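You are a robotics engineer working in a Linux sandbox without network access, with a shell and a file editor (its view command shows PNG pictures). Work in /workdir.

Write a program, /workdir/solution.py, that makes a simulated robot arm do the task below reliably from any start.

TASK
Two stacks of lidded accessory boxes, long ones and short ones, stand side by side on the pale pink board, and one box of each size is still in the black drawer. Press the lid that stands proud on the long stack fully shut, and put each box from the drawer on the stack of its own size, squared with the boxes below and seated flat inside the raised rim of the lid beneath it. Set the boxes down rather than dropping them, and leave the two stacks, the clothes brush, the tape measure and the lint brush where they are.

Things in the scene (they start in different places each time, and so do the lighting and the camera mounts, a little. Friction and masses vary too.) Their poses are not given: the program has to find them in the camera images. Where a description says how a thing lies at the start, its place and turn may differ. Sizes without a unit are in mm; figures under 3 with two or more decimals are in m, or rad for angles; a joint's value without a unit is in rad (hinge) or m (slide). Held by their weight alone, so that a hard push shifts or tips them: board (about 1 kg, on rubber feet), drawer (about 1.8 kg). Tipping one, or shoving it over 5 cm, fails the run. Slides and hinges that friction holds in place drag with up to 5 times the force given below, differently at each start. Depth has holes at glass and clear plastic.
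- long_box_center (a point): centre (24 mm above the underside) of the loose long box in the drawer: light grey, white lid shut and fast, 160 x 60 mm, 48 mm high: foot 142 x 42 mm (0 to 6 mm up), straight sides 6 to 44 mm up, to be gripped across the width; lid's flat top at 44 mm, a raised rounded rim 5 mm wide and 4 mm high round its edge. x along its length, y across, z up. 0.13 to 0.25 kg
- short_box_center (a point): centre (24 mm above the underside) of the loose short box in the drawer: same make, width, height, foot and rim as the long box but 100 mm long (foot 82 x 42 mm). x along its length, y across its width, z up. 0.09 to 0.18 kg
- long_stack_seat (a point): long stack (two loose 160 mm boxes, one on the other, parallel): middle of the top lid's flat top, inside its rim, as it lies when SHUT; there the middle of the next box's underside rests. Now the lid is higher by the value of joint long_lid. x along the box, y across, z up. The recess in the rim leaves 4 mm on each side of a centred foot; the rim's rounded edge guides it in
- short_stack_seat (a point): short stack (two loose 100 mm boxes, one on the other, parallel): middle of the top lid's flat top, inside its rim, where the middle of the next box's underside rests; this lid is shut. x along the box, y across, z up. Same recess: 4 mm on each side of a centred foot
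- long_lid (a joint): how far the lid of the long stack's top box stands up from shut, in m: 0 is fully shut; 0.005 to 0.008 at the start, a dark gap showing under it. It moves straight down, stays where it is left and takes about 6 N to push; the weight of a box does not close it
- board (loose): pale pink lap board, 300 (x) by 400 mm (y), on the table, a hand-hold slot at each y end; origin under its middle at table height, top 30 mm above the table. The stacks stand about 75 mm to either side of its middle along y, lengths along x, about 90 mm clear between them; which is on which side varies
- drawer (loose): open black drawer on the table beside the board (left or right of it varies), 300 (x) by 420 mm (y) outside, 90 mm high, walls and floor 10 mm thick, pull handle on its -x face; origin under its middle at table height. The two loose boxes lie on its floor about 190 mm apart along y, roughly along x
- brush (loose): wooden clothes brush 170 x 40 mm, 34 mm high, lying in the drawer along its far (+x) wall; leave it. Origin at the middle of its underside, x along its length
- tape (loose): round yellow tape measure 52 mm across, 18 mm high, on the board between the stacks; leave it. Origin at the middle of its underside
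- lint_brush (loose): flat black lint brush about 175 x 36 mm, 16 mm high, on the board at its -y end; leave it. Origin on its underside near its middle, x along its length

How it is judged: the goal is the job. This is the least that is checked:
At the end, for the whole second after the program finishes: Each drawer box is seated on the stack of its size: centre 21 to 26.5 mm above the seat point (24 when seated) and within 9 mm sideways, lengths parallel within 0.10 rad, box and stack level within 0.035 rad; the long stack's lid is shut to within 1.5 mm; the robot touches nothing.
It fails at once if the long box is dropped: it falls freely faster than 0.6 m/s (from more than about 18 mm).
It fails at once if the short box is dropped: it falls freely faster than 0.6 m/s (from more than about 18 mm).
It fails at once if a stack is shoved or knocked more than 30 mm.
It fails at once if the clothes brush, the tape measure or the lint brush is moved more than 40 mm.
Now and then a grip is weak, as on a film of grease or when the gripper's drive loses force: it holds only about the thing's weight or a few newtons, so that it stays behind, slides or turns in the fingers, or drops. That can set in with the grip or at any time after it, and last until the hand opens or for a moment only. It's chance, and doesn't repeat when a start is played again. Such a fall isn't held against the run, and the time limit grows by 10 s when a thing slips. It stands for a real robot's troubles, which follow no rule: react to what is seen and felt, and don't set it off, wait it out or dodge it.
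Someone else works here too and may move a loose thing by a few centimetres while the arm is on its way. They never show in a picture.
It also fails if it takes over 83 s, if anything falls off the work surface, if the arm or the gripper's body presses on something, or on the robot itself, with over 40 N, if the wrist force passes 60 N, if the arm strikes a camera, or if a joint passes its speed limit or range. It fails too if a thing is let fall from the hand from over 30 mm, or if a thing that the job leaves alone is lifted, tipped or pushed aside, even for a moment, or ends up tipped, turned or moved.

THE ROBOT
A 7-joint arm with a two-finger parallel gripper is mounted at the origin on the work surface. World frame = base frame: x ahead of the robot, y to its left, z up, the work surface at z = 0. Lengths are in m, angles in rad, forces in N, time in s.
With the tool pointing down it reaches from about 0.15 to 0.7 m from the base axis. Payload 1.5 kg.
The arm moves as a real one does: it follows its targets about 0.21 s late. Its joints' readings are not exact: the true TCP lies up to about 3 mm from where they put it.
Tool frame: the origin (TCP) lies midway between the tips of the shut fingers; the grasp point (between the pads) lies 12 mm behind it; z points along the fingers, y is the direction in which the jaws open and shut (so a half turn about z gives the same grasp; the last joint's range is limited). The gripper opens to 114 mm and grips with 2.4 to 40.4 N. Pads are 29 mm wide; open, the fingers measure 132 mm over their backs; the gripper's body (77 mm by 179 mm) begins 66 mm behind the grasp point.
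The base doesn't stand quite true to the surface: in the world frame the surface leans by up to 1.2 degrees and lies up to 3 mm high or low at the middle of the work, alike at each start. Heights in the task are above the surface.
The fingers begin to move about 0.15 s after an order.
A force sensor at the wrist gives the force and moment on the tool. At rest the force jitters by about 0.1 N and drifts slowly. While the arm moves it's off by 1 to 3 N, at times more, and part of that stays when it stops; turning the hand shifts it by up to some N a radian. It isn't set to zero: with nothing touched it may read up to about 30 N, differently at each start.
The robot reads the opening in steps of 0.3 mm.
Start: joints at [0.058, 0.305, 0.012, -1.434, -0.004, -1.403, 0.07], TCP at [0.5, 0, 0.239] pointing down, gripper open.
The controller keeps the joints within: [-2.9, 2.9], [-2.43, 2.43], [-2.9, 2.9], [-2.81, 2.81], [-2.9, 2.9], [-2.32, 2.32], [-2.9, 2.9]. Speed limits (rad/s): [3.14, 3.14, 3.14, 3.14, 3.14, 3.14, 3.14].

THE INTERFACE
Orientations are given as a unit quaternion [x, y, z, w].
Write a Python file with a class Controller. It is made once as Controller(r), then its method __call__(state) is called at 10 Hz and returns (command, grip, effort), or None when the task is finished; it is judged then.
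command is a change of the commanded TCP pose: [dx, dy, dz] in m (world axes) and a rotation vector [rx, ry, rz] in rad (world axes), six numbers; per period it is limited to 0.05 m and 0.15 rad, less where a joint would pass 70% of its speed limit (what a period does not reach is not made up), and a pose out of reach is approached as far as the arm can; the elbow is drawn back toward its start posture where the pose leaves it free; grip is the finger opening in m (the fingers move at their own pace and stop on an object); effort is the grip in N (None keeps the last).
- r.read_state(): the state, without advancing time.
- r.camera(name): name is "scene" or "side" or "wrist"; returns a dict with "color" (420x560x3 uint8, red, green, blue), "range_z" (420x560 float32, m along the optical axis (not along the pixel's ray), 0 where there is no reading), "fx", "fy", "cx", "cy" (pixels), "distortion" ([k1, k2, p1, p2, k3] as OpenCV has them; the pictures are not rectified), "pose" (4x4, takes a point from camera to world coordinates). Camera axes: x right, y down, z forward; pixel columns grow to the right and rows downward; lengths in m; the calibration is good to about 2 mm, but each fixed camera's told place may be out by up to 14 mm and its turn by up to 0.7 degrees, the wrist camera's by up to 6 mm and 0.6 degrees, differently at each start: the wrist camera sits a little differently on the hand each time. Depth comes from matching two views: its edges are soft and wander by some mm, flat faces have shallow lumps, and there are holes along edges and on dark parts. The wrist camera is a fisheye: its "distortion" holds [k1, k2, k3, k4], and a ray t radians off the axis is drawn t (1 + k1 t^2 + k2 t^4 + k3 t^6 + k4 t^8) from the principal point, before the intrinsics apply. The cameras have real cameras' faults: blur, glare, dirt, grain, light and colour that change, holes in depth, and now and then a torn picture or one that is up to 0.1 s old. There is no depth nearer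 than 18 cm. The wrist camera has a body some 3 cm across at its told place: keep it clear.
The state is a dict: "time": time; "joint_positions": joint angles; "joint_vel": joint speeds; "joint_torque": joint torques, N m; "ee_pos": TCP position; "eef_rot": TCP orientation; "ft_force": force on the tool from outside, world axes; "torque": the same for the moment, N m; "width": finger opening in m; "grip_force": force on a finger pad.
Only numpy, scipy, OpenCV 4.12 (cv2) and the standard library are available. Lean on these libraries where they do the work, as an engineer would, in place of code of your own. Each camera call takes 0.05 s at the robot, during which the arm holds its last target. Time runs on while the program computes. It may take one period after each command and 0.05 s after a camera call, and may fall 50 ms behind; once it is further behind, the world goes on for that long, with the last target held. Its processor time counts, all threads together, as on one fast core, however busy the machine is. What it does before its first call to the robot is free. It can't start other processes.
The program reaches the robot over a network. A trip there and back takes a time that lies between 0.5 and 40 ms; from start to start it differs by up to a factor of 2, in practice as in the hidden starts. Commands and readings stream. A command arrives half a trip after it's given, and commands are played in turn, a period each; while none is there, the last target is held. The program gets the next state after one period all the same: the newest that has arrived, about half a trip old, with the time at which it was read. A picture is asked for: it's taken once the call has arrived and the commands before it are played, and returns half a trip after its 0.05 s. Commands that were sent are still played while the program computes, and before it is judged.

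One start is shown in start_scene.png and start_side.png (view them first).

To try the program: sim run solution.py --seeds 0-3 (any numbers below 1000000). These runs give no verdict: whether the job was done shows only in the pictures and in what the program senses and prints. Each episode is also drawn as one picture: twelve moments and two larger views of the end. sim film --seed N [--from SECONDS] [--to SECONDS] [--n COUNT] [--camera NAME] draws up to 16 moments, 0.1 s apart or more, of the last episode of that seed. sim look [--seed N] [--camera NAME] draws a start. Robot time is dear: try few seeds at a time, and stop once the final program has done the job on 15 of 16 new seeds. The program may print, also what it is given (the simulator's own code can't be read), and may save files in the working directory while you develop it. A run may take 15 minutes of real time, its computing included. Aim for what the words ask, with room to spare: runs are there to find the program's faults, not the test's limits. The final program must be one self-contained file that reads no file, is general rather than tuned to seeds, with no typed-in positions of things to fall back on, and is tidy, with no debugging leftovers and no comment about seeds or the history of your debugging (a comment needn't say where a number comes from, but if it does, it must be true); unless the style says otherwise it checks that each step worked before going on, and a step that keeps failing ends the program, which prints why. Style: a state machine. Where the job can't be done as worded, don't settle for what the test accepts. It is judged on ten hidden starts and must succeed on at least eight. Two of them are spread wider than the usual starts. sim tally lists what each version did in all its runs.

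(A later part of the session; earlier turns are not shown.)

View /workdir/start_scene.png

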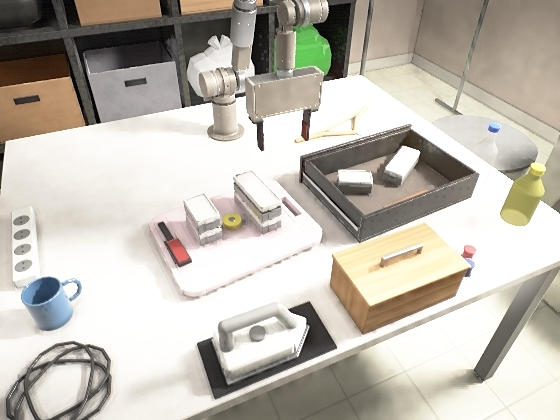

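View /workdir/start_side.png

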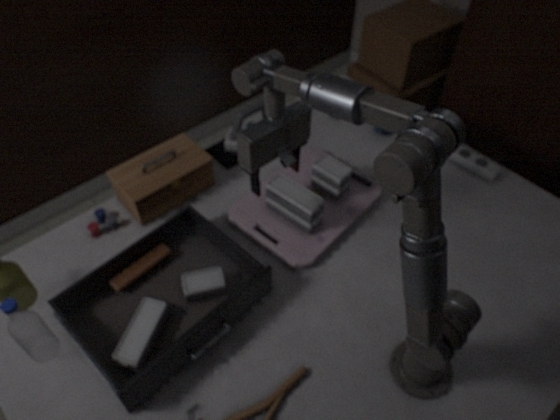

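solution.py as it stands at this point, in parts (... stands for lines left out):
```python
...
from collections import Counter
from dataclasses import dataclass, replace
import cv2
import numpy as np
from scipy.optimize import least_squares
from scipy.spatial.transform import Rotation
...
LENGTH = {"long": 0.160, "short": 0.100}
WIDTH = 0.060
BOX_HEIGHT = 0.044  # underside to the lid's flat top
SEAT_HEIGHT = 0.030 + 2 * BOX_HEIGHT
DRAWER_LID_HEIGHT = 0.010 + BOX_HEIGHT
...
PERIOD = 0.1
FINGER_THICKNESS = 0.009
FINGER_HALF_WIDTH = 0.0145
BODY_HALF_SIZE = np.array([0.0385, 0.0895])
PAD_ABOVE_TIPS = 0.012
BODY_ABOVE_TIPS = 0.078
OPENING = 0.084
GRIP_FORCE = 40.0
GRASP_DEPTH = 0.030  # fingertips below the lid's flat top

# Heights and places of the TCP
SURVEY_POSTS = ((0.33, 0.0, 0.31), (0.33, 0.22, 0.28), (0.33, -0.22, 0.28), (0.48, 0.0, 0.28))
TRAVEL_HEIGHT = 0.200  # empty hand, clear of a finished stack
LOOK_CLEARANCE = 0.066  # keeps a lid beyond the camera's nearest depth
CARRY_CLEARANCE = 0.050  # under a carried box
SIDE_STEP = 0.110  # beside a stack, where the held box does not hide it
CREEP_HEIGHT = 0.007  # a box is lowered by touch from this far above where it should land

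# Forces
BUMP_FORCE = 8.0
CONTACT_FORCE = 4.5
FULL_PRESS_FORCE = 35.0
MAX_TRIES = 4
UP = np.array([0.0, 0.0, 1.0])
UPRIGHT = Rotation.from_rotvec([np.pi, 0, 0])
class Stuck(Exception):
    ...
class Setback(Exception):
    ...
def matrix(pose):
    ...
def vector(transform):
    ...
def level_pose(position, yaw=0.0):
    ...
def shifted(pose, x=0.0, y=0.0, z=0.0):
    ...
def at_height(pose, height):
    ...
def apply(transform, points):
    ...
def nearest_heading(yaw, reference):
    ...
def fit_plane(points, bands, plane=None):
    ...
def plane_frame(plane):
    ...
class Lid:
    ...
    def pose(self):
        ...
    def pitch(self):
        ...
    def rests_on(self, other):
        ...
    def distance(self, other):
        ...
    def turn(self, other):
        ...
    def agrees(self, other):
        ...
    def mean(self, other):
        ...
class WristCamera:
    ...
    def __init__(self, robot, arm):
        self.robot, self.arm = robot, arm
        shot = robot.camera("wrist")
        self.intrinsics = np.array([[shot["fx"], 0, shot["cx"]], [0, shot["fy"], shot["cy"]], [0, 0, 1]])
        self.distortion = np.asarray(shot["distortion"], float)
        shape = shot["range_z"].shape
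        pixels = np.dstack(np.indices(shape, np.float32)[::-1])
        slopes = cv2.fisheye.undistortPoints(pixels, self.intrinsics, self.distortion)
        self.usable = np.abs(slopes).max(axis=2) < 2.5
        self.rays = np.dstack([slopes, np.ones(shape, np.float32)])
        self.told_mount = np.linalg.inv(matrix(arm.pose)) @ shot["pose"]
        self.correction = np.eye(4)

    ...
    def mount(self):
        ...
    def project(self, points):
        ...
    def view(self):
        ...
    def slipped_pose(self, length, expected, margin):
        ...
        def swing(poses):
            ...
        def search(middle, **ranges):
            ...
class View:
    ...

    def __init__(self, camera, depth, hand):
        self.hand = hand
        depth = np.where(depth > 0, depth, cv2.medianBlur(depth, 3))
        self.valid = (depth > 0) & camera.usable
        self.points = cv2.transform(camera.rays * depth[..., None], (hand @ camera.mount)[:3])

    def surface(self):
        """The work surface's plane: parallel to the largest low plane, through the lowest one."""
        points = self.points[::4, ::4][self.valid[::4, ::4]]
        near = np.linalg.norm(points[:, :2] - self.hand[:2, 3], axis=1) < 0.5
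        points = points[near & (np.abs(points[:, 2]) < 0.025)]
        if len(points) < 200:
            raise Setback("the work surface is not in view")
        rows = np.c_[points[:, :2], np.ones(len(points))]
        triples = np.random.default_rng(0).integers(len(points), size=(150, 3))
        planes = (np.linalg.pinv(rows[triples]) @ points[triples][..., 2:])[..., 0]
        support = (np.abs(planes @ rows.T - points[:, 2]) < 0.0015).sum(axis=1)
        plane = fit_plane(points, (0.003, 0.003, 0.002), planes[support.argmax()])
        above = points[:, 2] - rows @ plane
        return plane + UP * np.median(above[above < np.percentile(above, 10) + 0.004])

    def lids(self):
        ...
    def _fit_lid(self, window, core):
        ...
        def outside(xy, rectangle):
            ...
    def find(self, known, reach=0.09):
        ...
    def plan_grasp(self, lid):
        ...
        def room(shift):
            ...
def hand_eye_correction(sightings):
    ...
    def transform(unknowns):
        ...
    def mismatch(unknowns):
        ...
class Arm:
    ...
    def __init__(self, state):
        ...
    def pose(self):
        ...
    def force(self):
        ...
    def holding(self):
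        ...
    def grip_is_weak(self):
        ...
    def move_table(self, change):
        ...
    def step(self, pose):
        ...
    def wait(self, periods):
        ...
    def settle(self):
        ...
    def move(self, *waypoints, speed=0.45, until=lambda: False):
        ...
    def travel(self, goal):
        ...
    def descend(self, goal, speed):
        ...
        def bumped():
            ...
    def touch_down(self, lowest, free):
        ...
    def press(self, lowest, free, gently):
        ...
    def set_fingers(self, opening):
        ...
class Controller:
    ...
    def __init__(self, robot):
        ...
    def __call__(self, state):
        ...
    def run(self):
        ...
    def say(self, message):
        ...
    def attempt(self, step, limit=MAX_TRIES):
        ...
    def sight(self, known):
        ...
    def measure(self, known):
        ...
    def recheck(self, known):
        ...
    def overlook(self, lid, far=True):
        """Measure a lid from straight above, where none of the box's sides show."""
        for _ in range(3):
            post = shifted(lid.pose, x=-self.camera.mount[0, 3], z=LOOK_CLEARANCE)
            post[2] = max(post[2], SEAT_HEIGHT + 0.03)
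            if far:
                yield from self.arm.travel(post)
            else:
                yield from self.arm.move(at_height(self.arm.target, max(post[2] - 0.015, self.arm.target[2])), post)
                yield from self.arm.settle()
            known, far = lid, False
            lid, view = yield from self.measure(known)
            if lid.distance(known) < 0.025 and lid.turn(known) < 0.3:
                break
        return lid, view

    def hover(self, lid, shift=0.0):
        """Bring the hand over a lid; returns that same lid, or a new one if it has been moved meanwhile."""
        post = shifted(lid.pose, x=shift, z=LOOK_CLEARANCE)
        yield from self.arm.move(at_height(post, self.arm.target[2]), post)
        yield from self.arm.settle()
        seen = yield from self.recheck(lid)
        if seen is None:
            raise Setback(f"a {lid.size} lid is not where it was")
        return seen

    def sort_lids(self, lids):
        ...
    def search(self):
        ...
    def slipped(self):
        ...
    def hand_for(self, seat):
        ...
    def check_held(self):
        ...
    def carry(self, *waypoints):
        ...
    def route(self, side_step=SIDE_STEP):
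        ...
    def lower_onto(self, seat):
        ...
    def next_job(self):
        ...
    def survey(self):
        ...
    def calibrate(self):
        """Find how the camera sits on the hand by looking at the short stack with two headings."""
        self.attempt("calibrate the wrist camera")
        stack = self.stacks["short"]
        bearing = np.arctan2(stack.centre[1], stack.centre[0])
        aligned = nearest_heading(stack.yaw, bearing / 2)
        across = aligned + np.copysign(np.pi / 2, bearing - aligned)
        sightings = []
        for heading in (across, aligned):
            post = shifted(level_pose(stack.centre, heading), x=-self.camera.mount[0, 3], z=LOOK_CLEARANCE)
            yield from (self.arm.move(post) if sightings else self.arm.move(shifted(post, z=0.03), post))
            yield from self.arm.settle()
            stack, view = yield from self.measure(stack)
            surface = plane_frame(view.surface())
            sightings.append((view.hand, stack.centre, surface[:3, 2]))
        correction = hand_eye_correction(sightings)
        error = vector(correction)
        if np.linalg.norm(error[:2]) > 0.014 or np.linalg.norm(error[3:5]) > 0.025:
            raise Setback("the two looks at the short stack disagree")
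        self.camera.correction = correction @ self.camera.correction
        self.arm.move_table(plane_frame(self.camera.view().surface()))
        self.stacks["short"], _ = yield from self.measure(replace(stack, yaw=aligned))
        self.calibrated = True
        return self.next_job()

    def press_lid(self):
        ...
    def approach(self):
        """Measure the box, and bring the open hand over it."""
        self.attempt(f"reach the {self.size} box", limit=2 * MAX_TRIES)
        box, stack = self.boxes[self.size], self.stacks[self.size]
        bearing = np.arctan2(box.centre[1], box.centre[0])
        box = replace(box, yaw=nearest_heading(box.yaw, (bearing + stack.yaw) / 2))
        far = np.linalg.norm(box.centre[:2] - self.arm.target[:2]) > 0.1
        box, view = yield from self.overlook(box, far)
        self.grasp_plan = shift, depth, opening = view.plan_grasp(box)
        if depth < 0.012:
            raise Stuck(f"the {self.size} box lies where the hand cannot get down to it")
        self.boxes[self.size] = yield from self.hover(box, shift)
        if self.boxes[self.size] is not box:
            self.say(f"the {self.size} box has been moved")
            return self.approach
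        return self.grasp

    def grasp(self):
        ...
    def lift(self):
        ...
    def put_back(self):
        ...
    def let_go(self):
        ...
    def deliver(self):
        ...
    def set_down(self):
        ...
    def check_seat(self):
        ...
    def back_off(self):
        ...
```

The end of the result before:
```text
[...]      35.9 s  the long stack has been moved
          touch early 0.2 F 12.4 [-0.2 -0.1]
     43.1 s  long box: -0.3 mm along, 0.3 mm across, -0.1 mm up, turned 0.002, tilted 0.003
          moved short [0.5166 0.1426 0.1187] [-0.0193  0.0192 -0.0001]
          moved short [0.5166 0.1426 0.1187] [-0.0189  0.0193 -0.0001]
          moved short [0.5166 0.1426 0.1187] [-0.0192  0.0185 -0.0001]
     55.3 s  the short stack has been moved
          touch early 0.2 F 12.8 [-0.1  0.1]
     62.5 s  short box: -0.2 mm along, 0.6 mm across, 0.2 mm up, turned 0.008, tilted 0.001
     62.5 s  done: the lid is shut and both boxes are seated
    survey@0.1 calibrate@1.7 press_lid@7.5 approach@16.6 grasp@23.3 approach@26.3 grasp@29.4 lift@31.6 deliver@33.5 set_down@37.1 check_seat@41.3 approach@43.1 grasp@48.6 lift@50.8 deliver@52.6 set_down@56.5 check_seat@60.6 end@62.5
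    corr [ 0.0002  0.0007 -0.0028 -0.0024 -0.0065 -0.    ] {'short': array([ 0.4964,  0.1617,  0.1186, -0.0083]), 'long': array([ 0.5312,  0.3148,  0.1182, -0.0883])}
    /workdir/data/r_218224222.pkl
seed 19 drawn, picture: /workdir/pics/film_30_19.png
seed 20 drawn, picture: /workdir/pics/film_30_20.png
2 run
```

```bash
cd /workdir; python3 - <<'E'
s=open('solution.py').read()
def rep(a,b):
    global s
    assert s.count(a)==1,a
    s=s.replace(a,b)
rep("CARRY_CLEARANCE =","HOVER_CLEARANCE = 0.042  # the same, for a lid that is centred under the fingers\nCARRY_CLEARANCE =")
rep("def hover(self, lid, shift=0.0):","def hover(self, lid, shift=0.0, clearance=HOVER_CLEARANCE):")
rep("x=shift, z=LOOK_CLEARANCE)","x=shift, z=clearance)")
rep("        self.boxes[self.size] = yield from self.hover(box, shift)\n","""        cramped = shift != 0 or opening < OPENING - 0.001
        self.boxes[self.size] = yield from self.hover(box, shift, LOOK_CLEARANCE if cramped else HOVER_CLEARANCE)
""")
rep("np.linalg.norm(error[:2]) > 0.014","np.linalg.norm(error[:2]) > 0.012")
rep('"""Measure a lid from straight above, where none of the box\'s sides show."""','"""Measure a lid from straight above, where no sides show; if it is `far`, go there at travel height."""')
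rep('''        shape = shot["range_z"].shape''','''        shape = shot["range_z"].shape''')
rep('''    def surface(self):''','''    def surface(self):''')
open('solution.py','w').write(s)
E
sed -n '/^class Controller/,$p' solution.py; awk 'length>120' solution.py; wc -l solution.py
```

```text
class Controller:
    """State machine: each state is a generator of commands that returns the next state."""

    def __init__(self, robot):
        self.arm = Arm(robot.read_state())
        self.camera = WristCamera(robot, self.arm)
        self.stacks = {}  # size -> the lid that is the seat
        self.boxes = {}  # size -> the lid of the box to be stacked
        self.order = []  # the sizes, in the order in which they are stacked
        self.seated = set()
        self.calibrated = False
        self.lid_shut = False
        self.tries = Counter()
        self.size = None  # the size being worked on
        self.grasp_plan = None
        self.in_hand = None  # pose of the held box's lid in the hand frame
        self.creep_from = CREEP_HEIGHT
        self.commands = self.run()

    def __call__(self, state):
        self.arm.state = state
        return next(self.commands, None)

    def run(self):
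        state = self.survey
        try:
            while state:
                try:
                    state = yield from state()
                except Setback as setback:
                    self.say(setback)
                    state = self.back_off
            self.say("done: the lid is shut and both boxes are seated")
        except Stuck as reason:
            self.say(f"giving up: {reason}")

    def say(self, message):
        print(f"{self.arm.state['time']:5.1f} s  {message}")

    def attempt(self, step, limit=MAX_TRIES):
        self.tries[step] += 1
        if self.tries[step] > limit:
            raise Stuck(f"could not {step} in {limit} tries")

    # ---- looking

    def sight(self, known):
        """The lid from two pictures that agree, and the last of these pictures; None if there are no two."""
        last = None
        for _ in range(5):
            view = self.camera.view()
            lid = view.find(known)
            if lid and last and lid.agrees(last):
                return lid.mean(last), view
            last = lid or last
            yield from self.arm.wait(1)
        return None

    def measure(self, known):
        sighting = yield from self.sight(known)
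        if sighting is None:
            raise Setback(f"a {known.size} lid is not where it was")
        return sighting

    def recheck(self, known):
        """The known lid if a picture confirms it, else the lid as it lies now, or None."""
        seen = self.camera.view().find(known)
        if seen is None or not seen.agrees(known):
            sighting = yield from self.sight(known)
            seen = sighting and sighting[0]
        return known if seen and seen.agrees(known) else seen

    def overlook(self, lid, far=True):
        """Measure a lid from straight above, where no sides show; if it is `far`, go there at travel height."""
        for _ in range(3):
            post = shifted(lid.pose, x=-self.camera.mount[0, 3], z=LOOK_CLEARANCE)
            post[2] = max(post[2], SEAT_HEIGHT + 0.03)
            if far:
                yield from self.arm.travel(post)
            else:
                yield from self.arm.move(at_height(self.arm.target, max(post[2] - 0.015, self.arm.target[2])), post)
                yield from self.arm.settle()
            known, far = lid, False
            lid, view = yield from self.measure(known)
            if lid.distance(known) < 0.025 and lid.turn(known) < 0.3:
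                break
        return lid, view

    def hover(self, lid, shift=0.0, clearance=HOVER_CLEARANCE):
        """Bring the hand over a lid; returns that same lid, or a new one if it has been moved meanwhile."""
        post = shifted(lid.pose, x=shift, z=clearance)
        yield from self.arm.move(at_height(post, self.arm.target[2]), post)
        yield from self.arm.settle()
        seen = yield from self.recheck(lid)
        if seen is None:
            raise Setback(f"a {lid.size} lid is not where it was")
        return seen

    def sort_lids(self, lids):
        """Tell the stacks' lids from those of the boxes still to be stacked; returns both by size."""
        long_lids = [lid for lid in [*lids, *self.stacks.values(), *(self.boxes[size] for size in self.seated)]
                     if lid.size == "long"]
        stacks, boxes = {}, {}
        for lid in sorted(lids, key=lambda lid: np.linalg.norm(lid.slope)):
            height = lid.centre[2]
            half_hidden = lid.size == "short" and any(
                lid.distance(whole) < 0.045 and abs(height - whole.centre[2]) < 0.012 for whole in long_lids)
            if half_hidden or lid.size in self.seated:
                continue
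            if -0.012 < height - SEAT_HEIGHT < 0.018 and np.linalg.norm(lid.slope) < 0.08:
                stacks.setdefault(lid.size, lid)
            elif abs(height - DRAWER_LID_HEIGHT) < 0.009 or (self.order and height > BOX_HEIGHT - 0.005):
                boxes.setdefault(lid.size, lid)
        covered = {size: stack for size, stack in self.stacks.items()
                   if any(box.rests_on(stack) for box in boxes.values())}
        return {**stacks, **covered}, boxes

    def search(self):
        """Look from one high post after another until every stack and box still wanted has been seen."""
        wanted, lids = set(LENGTH) - self.seated, []
        for post in SURVEY_POSTS:
            yield from self.arm.travel(level_pose(post))
            if not self.order and not lids:
                self.arm.move_table(plane_frame(self.camera.view().surface()))
            for _ in range(2):
                lids += self.camera.view().lids()
                stacks, boxes = self.sort_lids(lids)
                if wanted <= stacks.keys() & boxes.keys():
                    return stacks, boxes
        missing = [f"{size} {name}" for name, seen in (("stack", stacks), ("box", boxes))
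                   for size in wanted - seen.keys()]
        raise Stuck(f"cannot see an upright {' or '.join(missing)}")

    def slipped(self):
        """Look at the held box; if it has shifted in the fingers, note where it is now."""
        # Slips are rare and bad light is not, so a box that is being tried again needs clearer evidence.
        margin = 0.06 if self.tries[f"seat the {self.size} box"] == 1 else 0.13
        pose = self.camera.slipped_pose(LENGTH[self.size], self.in_hand, margin)
        if pose is not None:
            self.say(f"the {self.size} box has shifted in the fingers")
            self.in_hand, self.creep_from = pose, 2 * CREEP_HEIGHT
        return pose is not None

    # ---- carrying

    def hand_for(self, seat):
        """The hand pose that puts the held box's underside on the given pose."""
        return vector(matrix(shifted(seat, z=BOX_HEIGHT)) @ np.linalg.inv(matrix(self.in_hand)))

    def check_held(self):
        if not self.arm.holding:
            raise Setback(f"the {self.size} box has left the fingers")

    def carry(self, *waypoints):
        if (yield from self.arm.move(*waypoints, speed=0.35, until=lambda: not self.arm.holding)):
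            yield from self.arm.settle()
        self.check_held()

    def route(self, side_step=SIDE_STEP):
        """The place beside the stack to which the box is carried, high enough for the way there."""
        stack, box = self.stacks[self.size], self.boxes[self.size]
        other = next(lid for size, lid in self.stacks.items() if size != self.size)
        to_stack = np.linalg.inv(matrix(stack.pose))
        box_side, other_side = (apply(to_stack, lid.centre)[1] for lid in (box, other))
        side = np.sign(box_side if abs(box_side) > WIDTH else -other_side)
        post = shifted(stack.pose, y=side * side_step, z=CARRY_CLEARANCE)
        way = np.linspace(box.centre[:2], post[:2], 20)
        if other.size in self.seated and np.linalg.norm(way - other.centre[:2], axis=1).min() < 0.19:
            post[2] += BOX_HEIGHT
        return post

    def lower_onto(self, seat):
        """Lower the held box onto the given pose; returns False if it is stopped well above it.

        A weak grip passes on little force, as the box rises between the fingers, so the box also
        counts as down once the hand has gone a little past where it should land.
        """
        arm, goal = self.arm, self.hand_for(seat)
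        free = arm.force
        yield from arm.descend(shifted(goal, z=self.creep_from), speed=0.06)
        yield from arm.touch_down(goal[2] - CREEP_HEIGHT, free)
        return arm.pose[2] < goal[2] + 0.018

    # ---- states

    def next_job(self):
        """The state that takes up the first piece of work not yet done."""
        if not self.calibrated:
            return self.calibrate
        if not self.lid_shut:
            return self.press_lid
        self.size = next((size for size in self.order if size not in self.seated), None)
        if self.size is None:
            return None
        return self.check_seat if self.boxes[self.size].rests_on(self.stacks[self.size]) else self.approach

    def survey(self):
        """Find the work surface, the stacks and the boxes from high up."""
        self.attempt("find the stacks and boxes", limit=8)
        stacks, boxes = yield from self.search()
        for size, lid in stacks.items():
            if size not in self.stacks or lid.distance(self.stacks[size]) > 0.008:
                self.stacks[size] = lid
        self.boxes.update(boxes)
        if not self.order:
            # The far stack is served first, so that no box is carried over a finished one.
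            drawer = boxes["long"].mean(boxes["short"])
            self.order = sorted(LENGTH, key=lambda size: -stacks[size].distance(drawer))
        return self.next_job()

    def calibrate(self):
        """Find how the camera sits on the hand by looking at the short stack with two headings."""
        self.attempt("calibrate the wrist camera")
        stack = self.stacks["short"]
        bearing = np.arctan2(stack.centre[1], stack.centre[0])
        aligned = nearest_heading(stack.yaw, bearing / 2)
        across = aligned + np.copysign(np.pi / 2, bearing - aligned)
        sightings = []
        for heading in (across, aligned):
            post = shifted(level_pose(stack.centre, heading), x=-self.camera.mount[0, 3], z=LOOK_CLEARANCE)
            yield from (self.arm.move(post) if sightings else self.arm.move(shifted(post, z=0.03), post))
            yield from self.arm.settle()
            stack, view = yield from self.measure(stack)
            surface = plane_frame(view.surface())
            sightings.append((view.hand, stack.centre, surface[:3, 2]))
        correction = hand_eye_correction(sightings)
        error = vector(correction)
        if np.linalg.norm(error[:2]) > 0.012 or np.linalg.norm(error[3:5]) > 0.025:
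            raise Setback("the two looks at the short stack disagree")
        self.camera.correction = correction @ self.camera.correction
        self.arm.move_table(plane_frame(self.camera.view().surface()))
        self.stacks["short"], _ = yield from self.measure(replace(stack, yaw=aligned))
        self.calibrated = True
        return self.next_job()

    def press_lid(self):
        """Push the proud lid down with the shut fingertips."""
        self.attempt("shut the lid")
        arm = self.arm
        lid, _ = yield from self.overlook(self.stacks["long"], far=False)
        self.stacks["long"] = yield from self.hover(lid)
        if self.stacks["long"] is not lid:
            return self.press_lid
        arm.opening, free = 0.0, arm.force
        if not (yield from arm.descend(shifted(lid.pose, z=0.009), speed=0.08)):
            raise Setback("the fingers met something above the lid")
        stopped = yield from arm.press(lid.centre[2] - 0.018, free, gently=self.tries["shut the lid"] == 1)
        touched = arm.pose[2]
        yield from arm.move(shifted(lid.pose, z=0.015))
        arm.opening = OPENING
        if not stopped:
            raise Setback("the fingers missed the lid")
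        lid, _ = yield from self.overlook(lid, far=False)
        self.stacks["long"] = lid
        proud = lid.centre[2] - self.stacks["short"].centre[2]
        if proud > (0.001 if self.tries["shut the lid"] == 1 else 0.002):
            self.say(f"the lid still stands {proud * 1000:.1f} mm proud")
            return self.press_lid
        # The touch also tells how much higher things lie than the camera puts them.
        lift = matrix(level_pose(UP * np.clip(touched - lid.centre[2], -0.008, 0.008)))
        self.camera.correction = lift @ self.camera.correction
        arm.move_table(lift)
        self.lid_shut = True
        self.say("the lid is shut")
        return self.next_job()

    def approach(self):
        """Measure the box, and bring the open hand over it."""
        self.attempt(f"reach the {self.size} box", limit=2 * MAX_TRIES)
        box, stack = self.boxes[self.size], self.stacks[self.size]
        bearing = np.arctan2(box.centre[1], box.centre[0])
        box = replace(box, yaw=nearest_heading(box.yaw, (bearing + stack.yaw) / 2))
        far = np.linalg.norm(box.centre[:2] - self.arm.target[:2]) > 0.1
        box, view = yield from self.overlook(box, far)
        self.grasp_plan = shift, depth, opening = view.plan_grasp(box)
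        if depth < 0.012:
            raise Stuck(f"the {self.size} box lies where the hand cannot get down to it")
        cramped = shift != 0 or opening < OPENING - 0.001
        self.boxes[self.size] = yield from self.hover(box, shift, LOOK_CLEARANCE if cramped else HOVER_CLEARANCE)
        if self.boxes[self.size] is not box:
            self.say(f"the {self.size} box has been moved")
            return self.approach
        return self.grasp

    def grasp(self):
        """Close the fingers across the box."""
        self.attempt(f"seat the {self.size} box")
        arm, box = self.arm, self.boxes[self.size]
        shift, depth, arm.opening = self.grasp_plan
        if not (yield from arm.descend(shifted(box.pose, x=shift, z=-depth), speed=0.1)):
            self.say("the fingers met something on the way down")
            arm.opening = OPENING
            return self.approach
        yield from arm.set_fingers(0.0)
        along, _, above = apply(np.linalg.inv(matrix(arm.pose)), box.centre)
        self.in_hand, self.creep_from = np.array([along, 0, above, 0, box.pitch, 0]), CREEP_HEIGHT
        if not arm.holding or arm.grip_is_weak:
            self.say(f"no good grip on the {self.size} box")
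            return self.let_go
        return self.lift

    def lift(self):
        """Raise the box to carrying height and see that the grip is sound."""
        arm = self.arm
        top = at_height(arm.target, self.hand_for(self.route())[2])
        yield from arm.move(shifted(arm.target, z=0.008), speed=0.025)
        yield from arm.move(top, speed=0.22, until=lambda: arm.grip_is_weak or not arm.holding)
        yield from arm.wait(3)
        self.check_held()
        unsound = self.slipped() or arm.grip_is_weak
        if unsound:
            self.say(f"the grip on the {self.size} box is weak")
        if self.boxes[self.size].rests_on(self.stacks[self.size]):
            return self.set_down if unsound else self.deliver
        return self.put_back if unsound else self.deliver

    def put_back(self):
        """Set the box down where it came from, for a fresh grip."""
        seat = shifted(self.boxes[self.size].pose, z=-BOX_HEIGHT)
        above = self.hand_for(shifted(seat, z=0.025))
        yield from self.carry(at_height(above, max(above[2], self.arm.target[2])), above)
        if self.slipped():
            yield from self.carry(self.hand_for(shifted(seat, z=0.025)))
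        yield from self.lower_onto(seat)
        return self.let_go

    def let_go(self):
        """Open the fingers round the standing box, and try again."""
        yield from self.arm.set_fingers(self.grasp_plan[2])
        yield from self.arm.move(shifted(self.arm.target, z=0.06))
        self.arm.opening = OPENING
        return self.approach if self.size in self.stacks else self.survey

    def deliver(self):
        """Carry the box to beside its stack, and see that the stack is still where it was."""
        self.attempt(f"bring the {self.size} box to its stack", limit=2 * MAX_TRIES)
        stack = self.stacks[self.size]
        for side_step in (SIDE_STEP, 1.5 * SIDE_STEP):
            yield from self.carry(self.hand_for(self.route(side_step)))
            if seen := (yield from self.recheck(stack)):
                break
        else:
            self.say(f"cannot see the {self.size} stack")
            yield from self.carry(self.hand_for(at_height(self.boxes[self.size].pose, self.route()[2])))
            del self.stacks[self.size]
            return self.put_back
        if seen is not stack:
            self.say(f"the {self.size} stack has been moved")
            self.stacks[self.size] = seen
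            yield from self.carry(self.hand_for(self.route()))
            if sighting := (yield from self.sight(seen)):
                self.stacks[self.size] = sighting[0]
        self.slipped()
        return self.set_down

    def set_down(self):
        """Lower the box into the rim, and let go once the stack bears it."""
        arm, stack = self.arm, self.stacks[self.size]
        above = self.hand_for(shifted(stack.pose, z=0.022))
        yield from self.carry(at_height(above, max(above[2], arm.target[2])), above)
        if self.slipped():
            yield from self.carry(self.hand_for(shifted(stack.pose, z=0.022)))
        if not (yield from self.lower_onto(stack.pose)):
            self.say(f"the {self.size} box did not come to rest on the seat")
            yield from self.carry(self.hand_for(at_height(stack.pose, self.route()[2])))
            return self.deliver
        yield from arm.set_fingers(OPENING)
        self.boxes[self.size] = replace(stack, centre=stack.centre + UP * BOX_HEIGHT)
        return self.check_seat

    def check_seat(self):
        """See that the box lies flat and square within the rim."""
        stack = self.stacks[self.size]
        box = replace(self.boxes[self.size], yaw=nearest_heading(self.boxes[self.size].yaw, stack.yaw))
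        box, _ = yield from self.overlook(box, far=self.arm.target[2] > TRAVEL_HEIGHT)
        self.boxes[self.size] = box
        along, across, height = apply(np.linalg.inv(matrix(stack.pose)), box.centre) - UP * BOX_HEIGHT
        tilt = np.linalg.norm(box.slope - stack.slope)
        self.say(f"{self.size} box: {along * 1000:.1f} mm along, {across * 1000:.1f} mm across, "
                 f"{height * 1000:.1f} mm up, turned {box.turn(stack):.3f}, tilted {tilt:.3f}")
        if max(abs(along), abs(across)) > 0.007 or height > 0.0016 or tilt > 0.02 or box.turn(stack) > 0.06:
            return self.approach
        self.seated.add(self.size)
        return self.next_job()

    def back_off(self):
        """Open the empty hand and start over from the survey."""
        yield from self.arm.wait(2)
        yield from self.arm.move(shifted(self.arm.target, z=0.03))
        self.arm.opening = OPENING
        return self.survey
870 solution.py
```

```bash
cd /workdir; python3 - <<'E'
s=open('solution.py').read()
def rep(a,b):
    global s
    assert s.count(a)==1,a
    s=s.replace(a,b)
rep('''        if proud > (0.001 if self.tries["shut the lid"] == 1 else 0.002):''','''        if proud > (0.001 if gently else 0.0015):''')
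rep('''gently=self.tries["shut the lid"] == 1)''','''gently)''')
rep('''        arm.opening, free = 0.0, arm.force
''','''        arm.opening = 0.0
        yield from arm.wait(2)
        free, gently = arm.force, self.tries["shut the lid"] == 1
''')
open('solution.py','w').write(s)
E
grep -nE "^(class|def) |^    def " solution.py | awk '{print $1,$2,$3}' | tr '\n' ' ' | cut -c1-2500; echo; sim run solution.py --seeds 100-107
```

```text
54:class Stuck(Exception):  58:class Setback(Exception):  64:def matrix(pose):  73:def vector(transform):  77:def level_pose(position, yaw=0.0): 81:def shifted(pose, x=0.0, 87:def at_height(pose, height): 91:def apply(transform, points): 95:def nearest_heading(yaw, reference): 100:def fit_plane(points, bands, 112:def plane_frame(plane):  120:class Lid:  128: def pose(self): 132: def pitch(self): 137: def rests_on(self, 140: def distance(self, 143: def turn(self, 146: def agrees(self, 149: def mean(self, 154:class WristCamera:  157: def __init__(self, 171: def mount(self): 174: def project(self, 178: def view(self): 183: def slipped_pose(self, 223:class View:  226: def __init__(self, 232: def surface(self): 247: def lids(self): 263: def _fit_lid(self, 296: def find(self, 305: def plan_grasp(self, 325:def hand_eye_correction(sightings):  331: def transform(unknowns): 334: def mismatch(unknowns): 346:class Arm:  349: def __init__(self, 356: def pose(self): 363: def force(self): 368: def holding(self): 372: def grip_is_weak(self): 375: def move_table(self, 379: def step(self, 385: def wait(self, 389: def settle(self): 401: def move(self, 416: def travel(self, 423: def descend(self, 436: def touch_down(self, 448: def press(self, 467: def set_fingers(self, 480:class Controller:  483: def __init__(self, 499: def __call__(self, 503: def run(self): 516: def say(self, 519: def attempt(self, 526: def sight(self, 538: def measure(self, 544: def recheck(self, 552: def overlook(self, 568: def hover(self, 578: def sort_lids(self, 597: def search(self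): 613: def slipped(self): 625: def hand_for(self, 629: def check_held(self): 633: def carry(self, 638: def route(self, 651: def lower_onto(self, 665: def next_job(self): 676: def survey(self): 690: def calibrate(self): 715: def press_lid(self): 748: def approach(self): 766: def grasp(self): 783: def lift(self): 798: def put_back(self): 808: def let_go(self): 815: def deliver(self): 837: def set_down(self): 852: def check_seat(self): 867: def back_off(self): 

seed 100: ran (54.14 s)
  peaks (forces smoothed over 0.04 s; joint_speed as a share of its limit): {'wrist_N': 22.65, 'joint_speed': 0.53}
  printed:
     17.0 s  the lid is shut
     35.1 s  short box: 0.3 mm along, 0.0 mm across, 0.2 mm up, turned 0.005, tilted 0.001
     52.8 s  long box: 0.6 mm along, 0.1 mm across, 0.1 mm up, turned 0.004, tilted 0.003
     52.8 s  done: the lid is shut and both boxes are seated
seed 101: ran (55.4 s)
  peaks (forces smoothed over 0.04 s; joint_speed as a share of its limit): {'wrist_N': 27.24, 'joint_speed': 0.47}
  printed:
     17.3 s  the lid is shut
     34.9 s  short box: -0.3 mm along, 0.4 mm across, 0.2 mm up, turned 0.016, tilted 0.004
     54.0 s  long box: 0.1 mm along, 0.2 mm across, 0.0 mm up, turned 0.001, tilted 0.002
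     54.0 s  done: the lid is shut and both boxes are seated
seed 102: ran (52.77 s)
  peaks (forces smoothed over 0.04 s; joint_speed as a share of its limit): {'wrist_N': 25.29, 'joint_speed': 0.57}
  printed:
     15.5 s  the lid is shut
     34.8 s  long box: 0.5 mm along, -0.0 mm across, 0.1 mm up, turned 0.001, tilted 0.003
     51.4 s  short box: -0.0 mm along, 0.2 mm across, 0.3 mm up, turned 0.014, tilted 0.002
     51.4 s  done: the lid is shut and both boxes are seated
seed 103: ran (55.88 s)
  peaks (forces smoothed over 0.04 s; joint_speed as a share of its limit): {'wrist_N': 26.25, 'joint_speed': 0.52}
  printed:
     17.0 s  the lid is shut
     36.0 s  long box: -0.1 mm along, -0.1 mm across, 0.1 mm up, turned 0.003, tilted 0.002
     54.5 s  short box: 0.7 mm along, -0.4 mm across, 0.2 mm up, turned 0.007, tilted 0.001
     54.5 s  done: the lid is shut and both boxes are seated
seed 104: ran (55.55 s)
  peaks (forces smoothed over 0.04 s; joint_speed as a share of its limit): {'wrist_N': 23.05, 'joint_speed': 0.45}
  printed:
     17.3 s  the lid is shut
     36.4 s  short box: 0.5 mm along, 0.1 mm across, 0.2 mm up, turned 0.001, tilted 0.002
     54.2 s  long box: 0.2 mm along, 0.1 mm across, 0.1 mm up, turned 0.001, tilted 0.001
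     54.2 s  done: the lid is shut and both boxes are seated
seed 105: ran (66.48 s)
  peaks (forces smoothed over 0.04 s; joint_speed as a share of its limit): {'wrist_N': 23.89, 'joint_speed': 0.48}
  printed:
     16.8 s  the lid is shut
     34.7 s  long box: 0.6 mm along, 0.2 mm across, 0.0 mm up, turned 0.012, tilted 0.001
     42.9 s  the short box has shifted in the fingers
     42.9 s  the grip on the short box is weak
     44.0 s  the short box has left the fingers
     65.1 s  short box: -0.9 mm along, 0.0 mm across, 0.0 mm up, turned 0.001, tilted 0.000
     65.1 s  done: the lid is shut and both boxes are seated
seed 106: ran (53.13 s)
  peaks (forces smoothed over 0.04 s; joint_speed as a share of its limit): {'wrist_N': 28.45, 'joint_speed': 0.52}
  printed:
     17.2 s  the lid is shut
     35.2 s  short box: -0.2 mm along, 0.6 mm across, 0.2 mm up, turned 0.007, tilted 0.001
     51.8 s  long box: -0.1 mm along, 0.5 mm across, 0.1 mm up, turned 0.003, tilted 0.000
     51.8 s  done: the lid is shut and both boxes are seated
seed 107: ran (53.83 s)
  peaks (forces smoothed over 0.04 s; joint_speed as a share of its limit): {'wrist_N': 24.45, 'joint_speed': 0.53}
  printed:
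     16.8 s  the lid is shut
     33.8 s  short box: 0.3 mm along, -0.4 mm across, 0.2 mm up, turned 0.001, tilted 0.003
     52.5 s  long box: 1.0 mm along, 0.1 mm across, 0.1 mm up, turned 0.002, tilted 0.001
     52.5 s  done: the lid is shut and both boxes are seated
seed 100 drawn, picture: /workdir/pics/film_38_100.png
seed 101 drawn, picture: /workdir/pics/film_38_101.png
seed 102 drawn, picture: /workdir/pics/film_38_102.png
seed 103 drawn, picture: /workdir/pics/film_38_103.png
seed 104 drawn, picture: /workdir/pics/film_38_104.png
seed 105 drawn, picture: /workdir/pics/film_38_105.png
seed 106 drawn, picture: /workdir/pics/film_38_106.png
seed 107 drawn, picture: /workdir/pics/film_38_107.png
8 run
```

View /workdir/pics/film_38_105.png

```bash
cd /workdir; sim run solution.py --seeds 108-115
```

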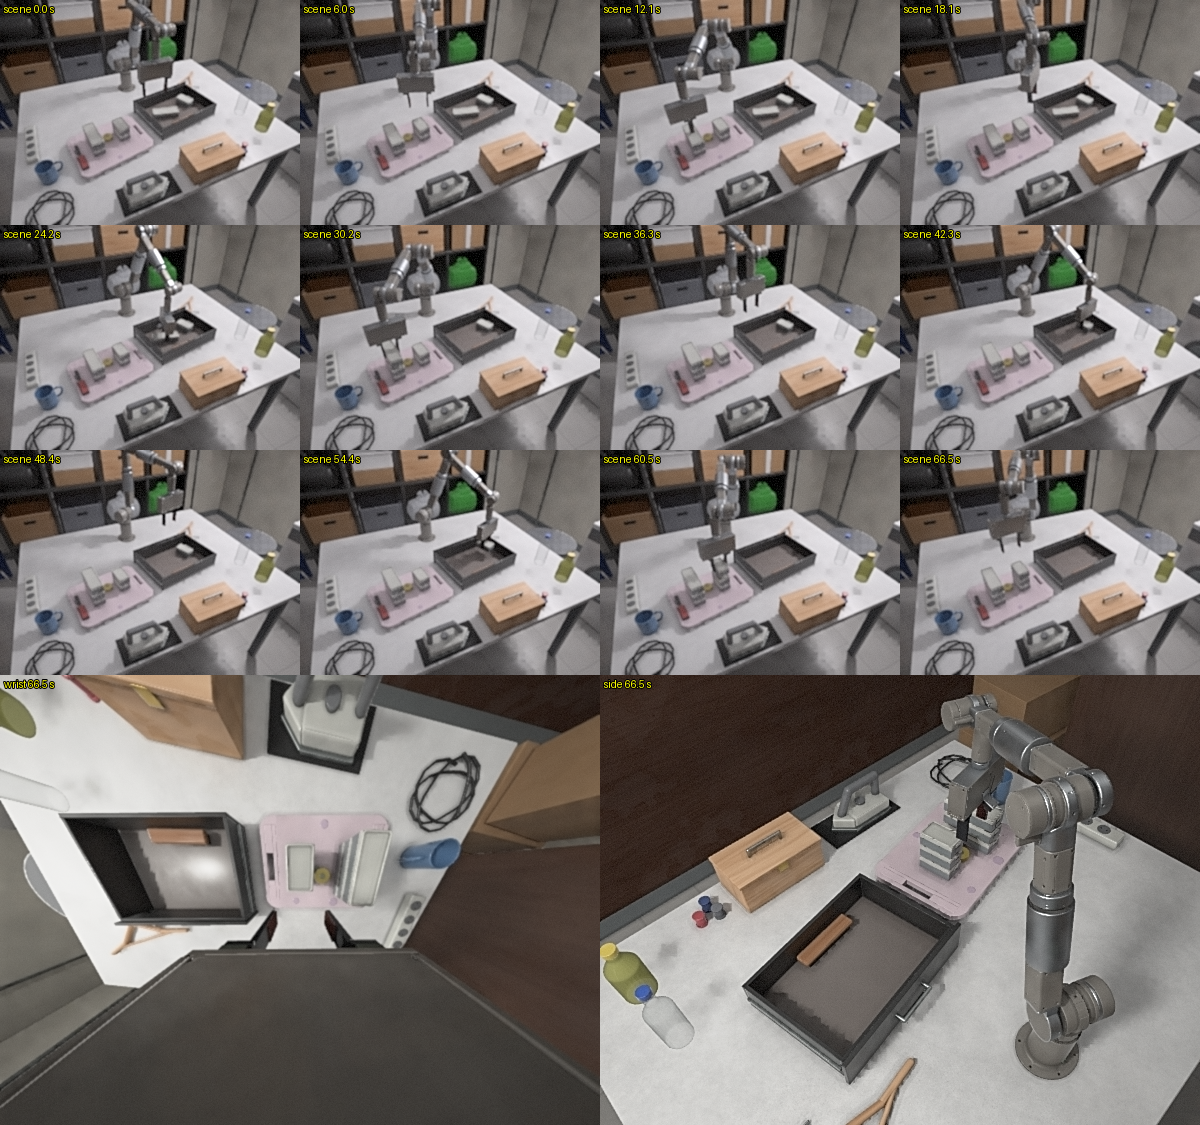

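```text
seed 108: ran (53.13 s)
  peaks (forces smoothed over 0.04 s; joint_speed as a share of its limit): {'wrist_N': 26.64, 'joint_speed': 0.48}
  printed:
     16.3 s  the lid is shut
     33.8 s  short box: -0.7 mm along, 0.4 mm across, 0.3 mm up, turned 0.011, tilted 0.006
     51.8 s  long box: 0.2 mm along, 0.6 mm across, 0.1 mm up, turned 0.000, tilted 0.000
     51.8 s  done: the lid is shut and both boxes are seated
seed 109: ran (52.93 s)
  peaks (forces smoothed over 0.04 s; joint_speed as a share of its limit): {'wrist_N': 25.21, 'joint_speed': 0.5}
  printed:
     16.7 s  the lid is shut
     33.9 s  long box: -0.4 mm along, -0.0 mm across, 0.1 mm up, turned 0.004, tilted 0.001
     51.6 s  short box: 0.7 mm along, 0.6 mm across, 0.0 mm up, turned 0.011, tilted 0.002
     51.6 s  done: the lid is shut and both boxes are seated
seed 110: ran (53.77 s)
  peaks (forces smoothed over 0.04 s; joint_speed as a share of its limit): {'wrist_N': 24.23, 'joint_speed': 0.52}
  printed:
     17.0 s  the lid is shut
     34.5 s  long box: -0.2 mm along, 0.9 mm across, 0.1 mm up, turned 0.000, tilted 0.001
     52.4 s  short box: -1.6 mm along, 0.7 mm across, -0.0 mm up, turned 0.006, tilted 0.002
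     52.4 s  done: the lid is shut and both boxes are seated
seed 111: ran (54.38 s)
  peaks (forces smoothed over 0.04 s; joint_speed as a share of its limit): {'wrist_N': 23.99, 'joint_speed': 0.47}
  printed:
     16.6 s  the lid is shut
     35.8 s  long box: -0.6 mm along, -0.2 mm across, 0.1 mm up, turned 0.004, tilted 0.003
     53.0 s  short box: -0.5 mm along, 0.2 mm across, 0.2 mm up, turned 0.005, tilted 0.001
     53.0 s  done: the lid is shut and both boxes are seated
seed 112: ran (54.94 s)
  peaks (forces smoothed over 0.04 s; joint_speed as a share of its limit): {'wrist_N': 23.18, 'joint_speed': 0.47}
  printed:
     16.6 s  the lid is shut
     35.7 s  short box: 0.4 mm along, 0.6 mm across, 0.2 mm up, turned 0.007, tilted 0.003
     53.6 s  long box: 0.6 mm along, 0.9 mm across, 0.1 mm up, turned 0.000, tilted 0.001
     53.6 s  done: the lid is shut and both boxes are seated
seed 113: ran (54.36 s)
  peaks (forces smoothed over 0.04 s; joint_speed as a share of its limit): {'wrist_N': 25.99, 'joint_speed': 0.7}
  printed:
     16.7 s  the lid is shut
     34.6 s  long box: 0.6 mm along, 0.8 mm across, 0.0 mm up, turned 0.003, tilted 0.000
     53.0 s  short box: 0.3 mm along, 0.9 mm across, 0.2 mm up, turned 0.004, tilted 0.001
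     53.0 s  done: the lid is shut and both boxes are seated
seed 114: ran (64.83 s)
  peaks (forces smoothed over 0.04 s; joint_speed as a share of its limit): {'wrist_N': 27.72, 'joint_speed': 0.49}
  printed:
     16.9 s  the lid is shut
     24.7 s  the short box has shifted in the fingers
     24.7 s  the grip on the short box is weak
     25.9 s  the short box has left the fingers
     45.4 s  short box: 0.7 mm along, -0.2 mm across, 0.2 mm up, turned 0.007, tilted 0.002
     63.5 s  long box: 0.4 mm along, -0.3 mm across, 0.1 mm up, turned 0.001, tilted 0.000
     63.5 s  done: the lid is shut and both boxes are seated
seed 115: ran (67.63 s)
  peaks (forces smoothed over 0.04 s; joint_speed as a share of its limit): {'wrist_N': 26.99, 'joint_speed': 0.63}
  printed:
     16.0 s  the lid is shut
     24.4 s  the short box has shifted in the fingers
     24.4 s  the grip on the short box is weak
     25.5 s  the short box has left the fingers
     46.9 s  short box: -0.2 mm along, 0.7 mm across, 0.2 mm up, turned 0.005, tilted 0.003
     66.2 s  long box: 0.4 mm along, 0.8 mm across, 0.1 mm up, turned 0.002, tilted 0.001
     66.2 s  done: the lid is shut and both boxes are seated
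seed 108 drawn, picture: /workdir/pics/film_46_108.png
seed 109 drawn, picture: /workdir/pics/film_46_109.png
seed 110 drawn, picture: /workdir/pics/film_46_110.png
seed 111 drawn, picture: /workdir/pics/film_46_111.png
seed 112 drawn, picture: /workdir/pics/film_46_112.png
seed 113 drawn, picture: /workdir/pics/film_46_113.png
seed 114 drawn, picture: /workdir/pics/film_46_114.png
seed 115 drawn, picture: /workdir/pics/film_46_115.png
8 run
```

```bash
cd /workdir; sim film --seed 114 --from 22.8 --to 26.4 --n 16 --camera wrist; sim film --seed 115 --from 22.6 --to 26.0 --n 12 --camera side
```

```text
picture: /workdir/pics/part_0_114.png
picture: /workdir/pics/part_1_115.png
```

View /workdir/pics/part_0_114.png

View /workdir/pics/part_1_115.png

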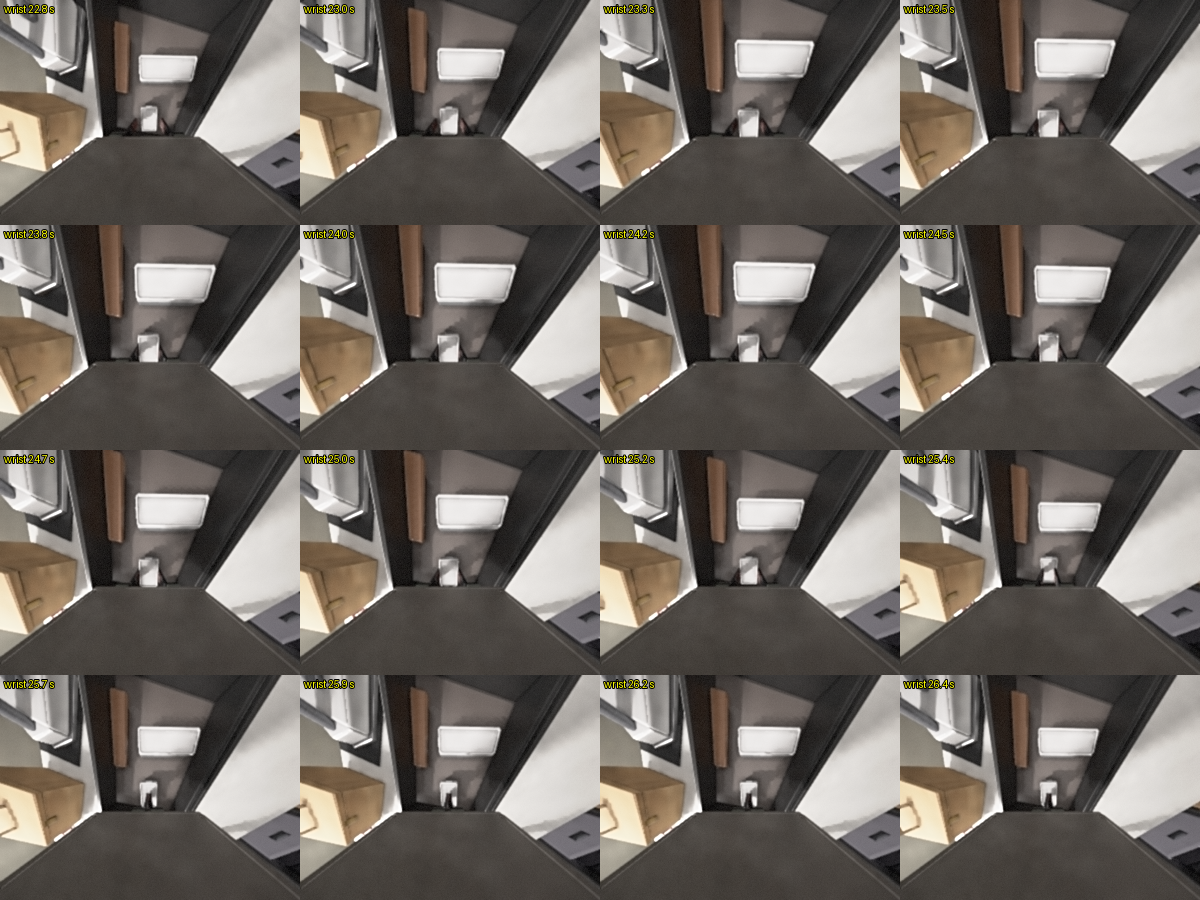

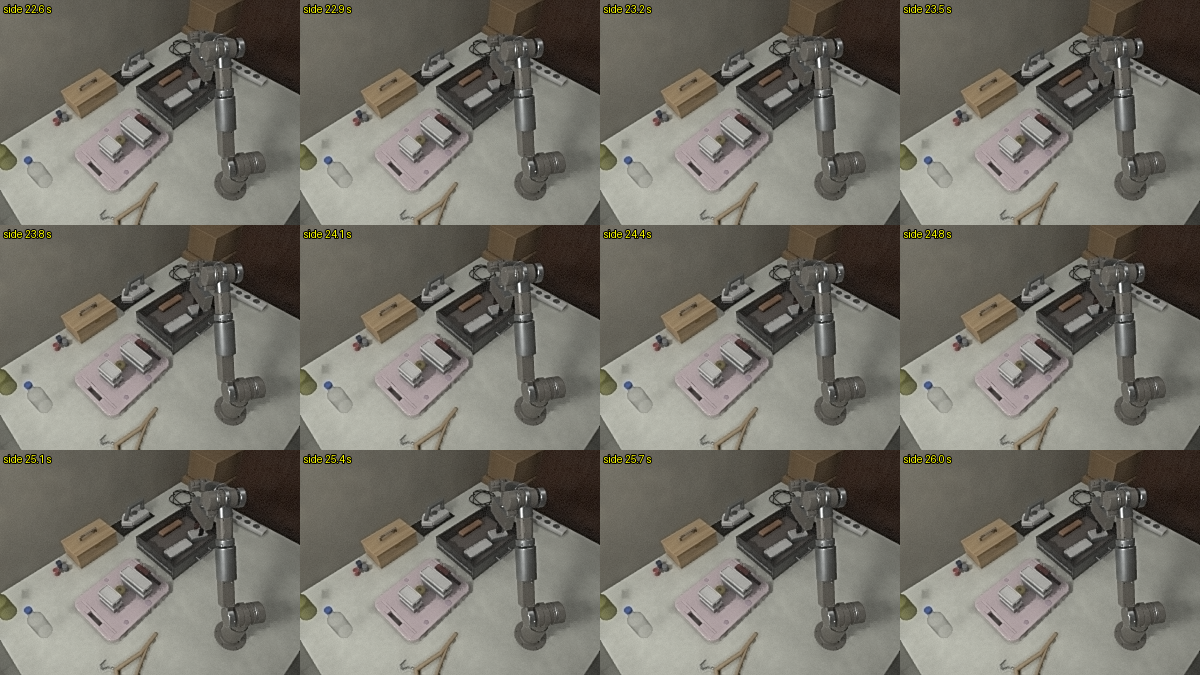

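```bash
cd /workdir; python3 - <<'E'
import cv2,glob,numpy as np
fs=sorted(glob.glob('pics/film_38_1*.png')+glob.glob('pics/film_46_1*.png'),key=lambda f:f[-7:])
ims=[]
for f in fs:
    im=cv2.resize(cv2.imread(f)[700:930,170:470],(420,322),interpolation=cv2.INTER_CUBIC);cv2.putText(im,f[-7:-4],(5,22),0,.7,(0,0,255),2);ims.append(im)
cv2.imwrite('pics/ends.png',np.vstack([np.hstack(ims[i:i+4]) for i in range(0,16,4)]))
E
rm -rf data __pycache__; sim tally; grep -nE "open\(|pickle|seed" solution.py
```

View /workdir/pics/ends.png

```text
version 1, dev/collect0.py: 3 runs, on seeds 0-2; peak wrist force 1 N, highest fall 0 mm, largest shift of a thing to be left alone 0 mm
version 2, dev/exp1.py: 2 runs, on seeds 0-1; peak wrist force 34 N, highest fall 18 mm, largest shift of a thing to be left alone 268 mm
version 3, dev/rec.py: 3 runs, on seeds 0-2; peak wrist force 27 N, highest fall 0 mm, largest shift of a thing to be left alone 0 mm
version 4, dev/rec.py: 4 runs, on seeds 3-6; peak wrist force 26 N, highest fall 0 mm, largest shift of a thing to be left alone 1 mm
version 5, dev/rec.py: 8 runs, on seeds 7-14; peak wrist force 25 N, highest fall 3 mm, largest shift of a thing to be left alone 1 mm
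version 6, dev/rec.py: 1 runs, on seeds 13; peak wrist force 25 N, highest fall 3 mm, largest shift of a thing to be left alone 2 mm
version 7, dev/rec.py: 1 runs, on seeds 13; peak wrist force 25 N, highest fall 3 mm, largest shift of a thing to be left alone 0 mm
version 8, dev/rec.py: 2 runs, on seeds 13-14; peak wrist force 37 N, highest fall 1 mm, largest shift of a thing to be left alone 2 mm
version 9, dev/rec.py: 4 runs, on seeds 15-18; peak wrist force 27 N, highest fall 129 mm, largest shift of a thing to be left alone 3 mm
version 10, dev/rec.py: 2 runs, on seeds 19-20; peak wrist force 26 N, highest fall 2 mm, largest shift of a thing to be left alone 0 mm
version 11, solution.py as it stands: 16 runs, on seeds 100-115; peak wrist force 28 N, highest fall 0 mm, largest shift of a thing to be left alone 0 mm
```

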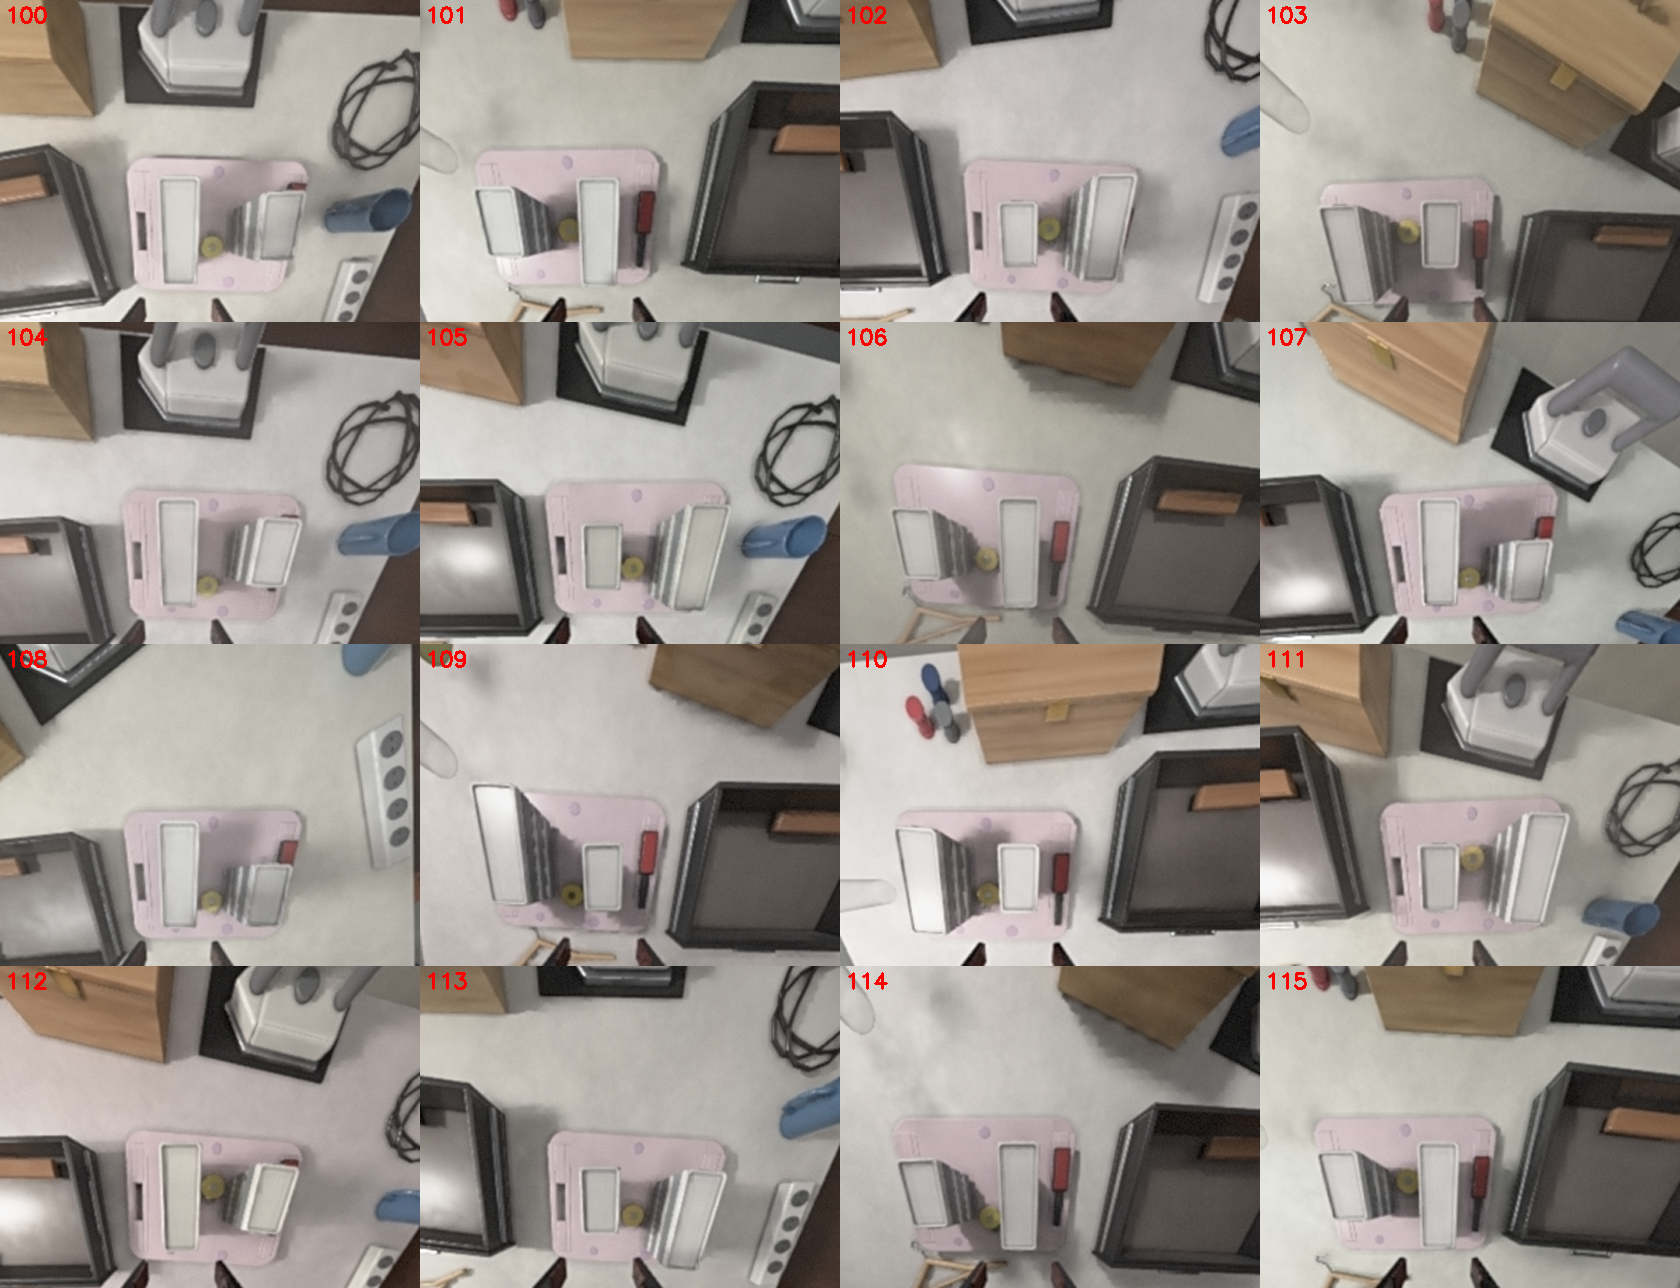

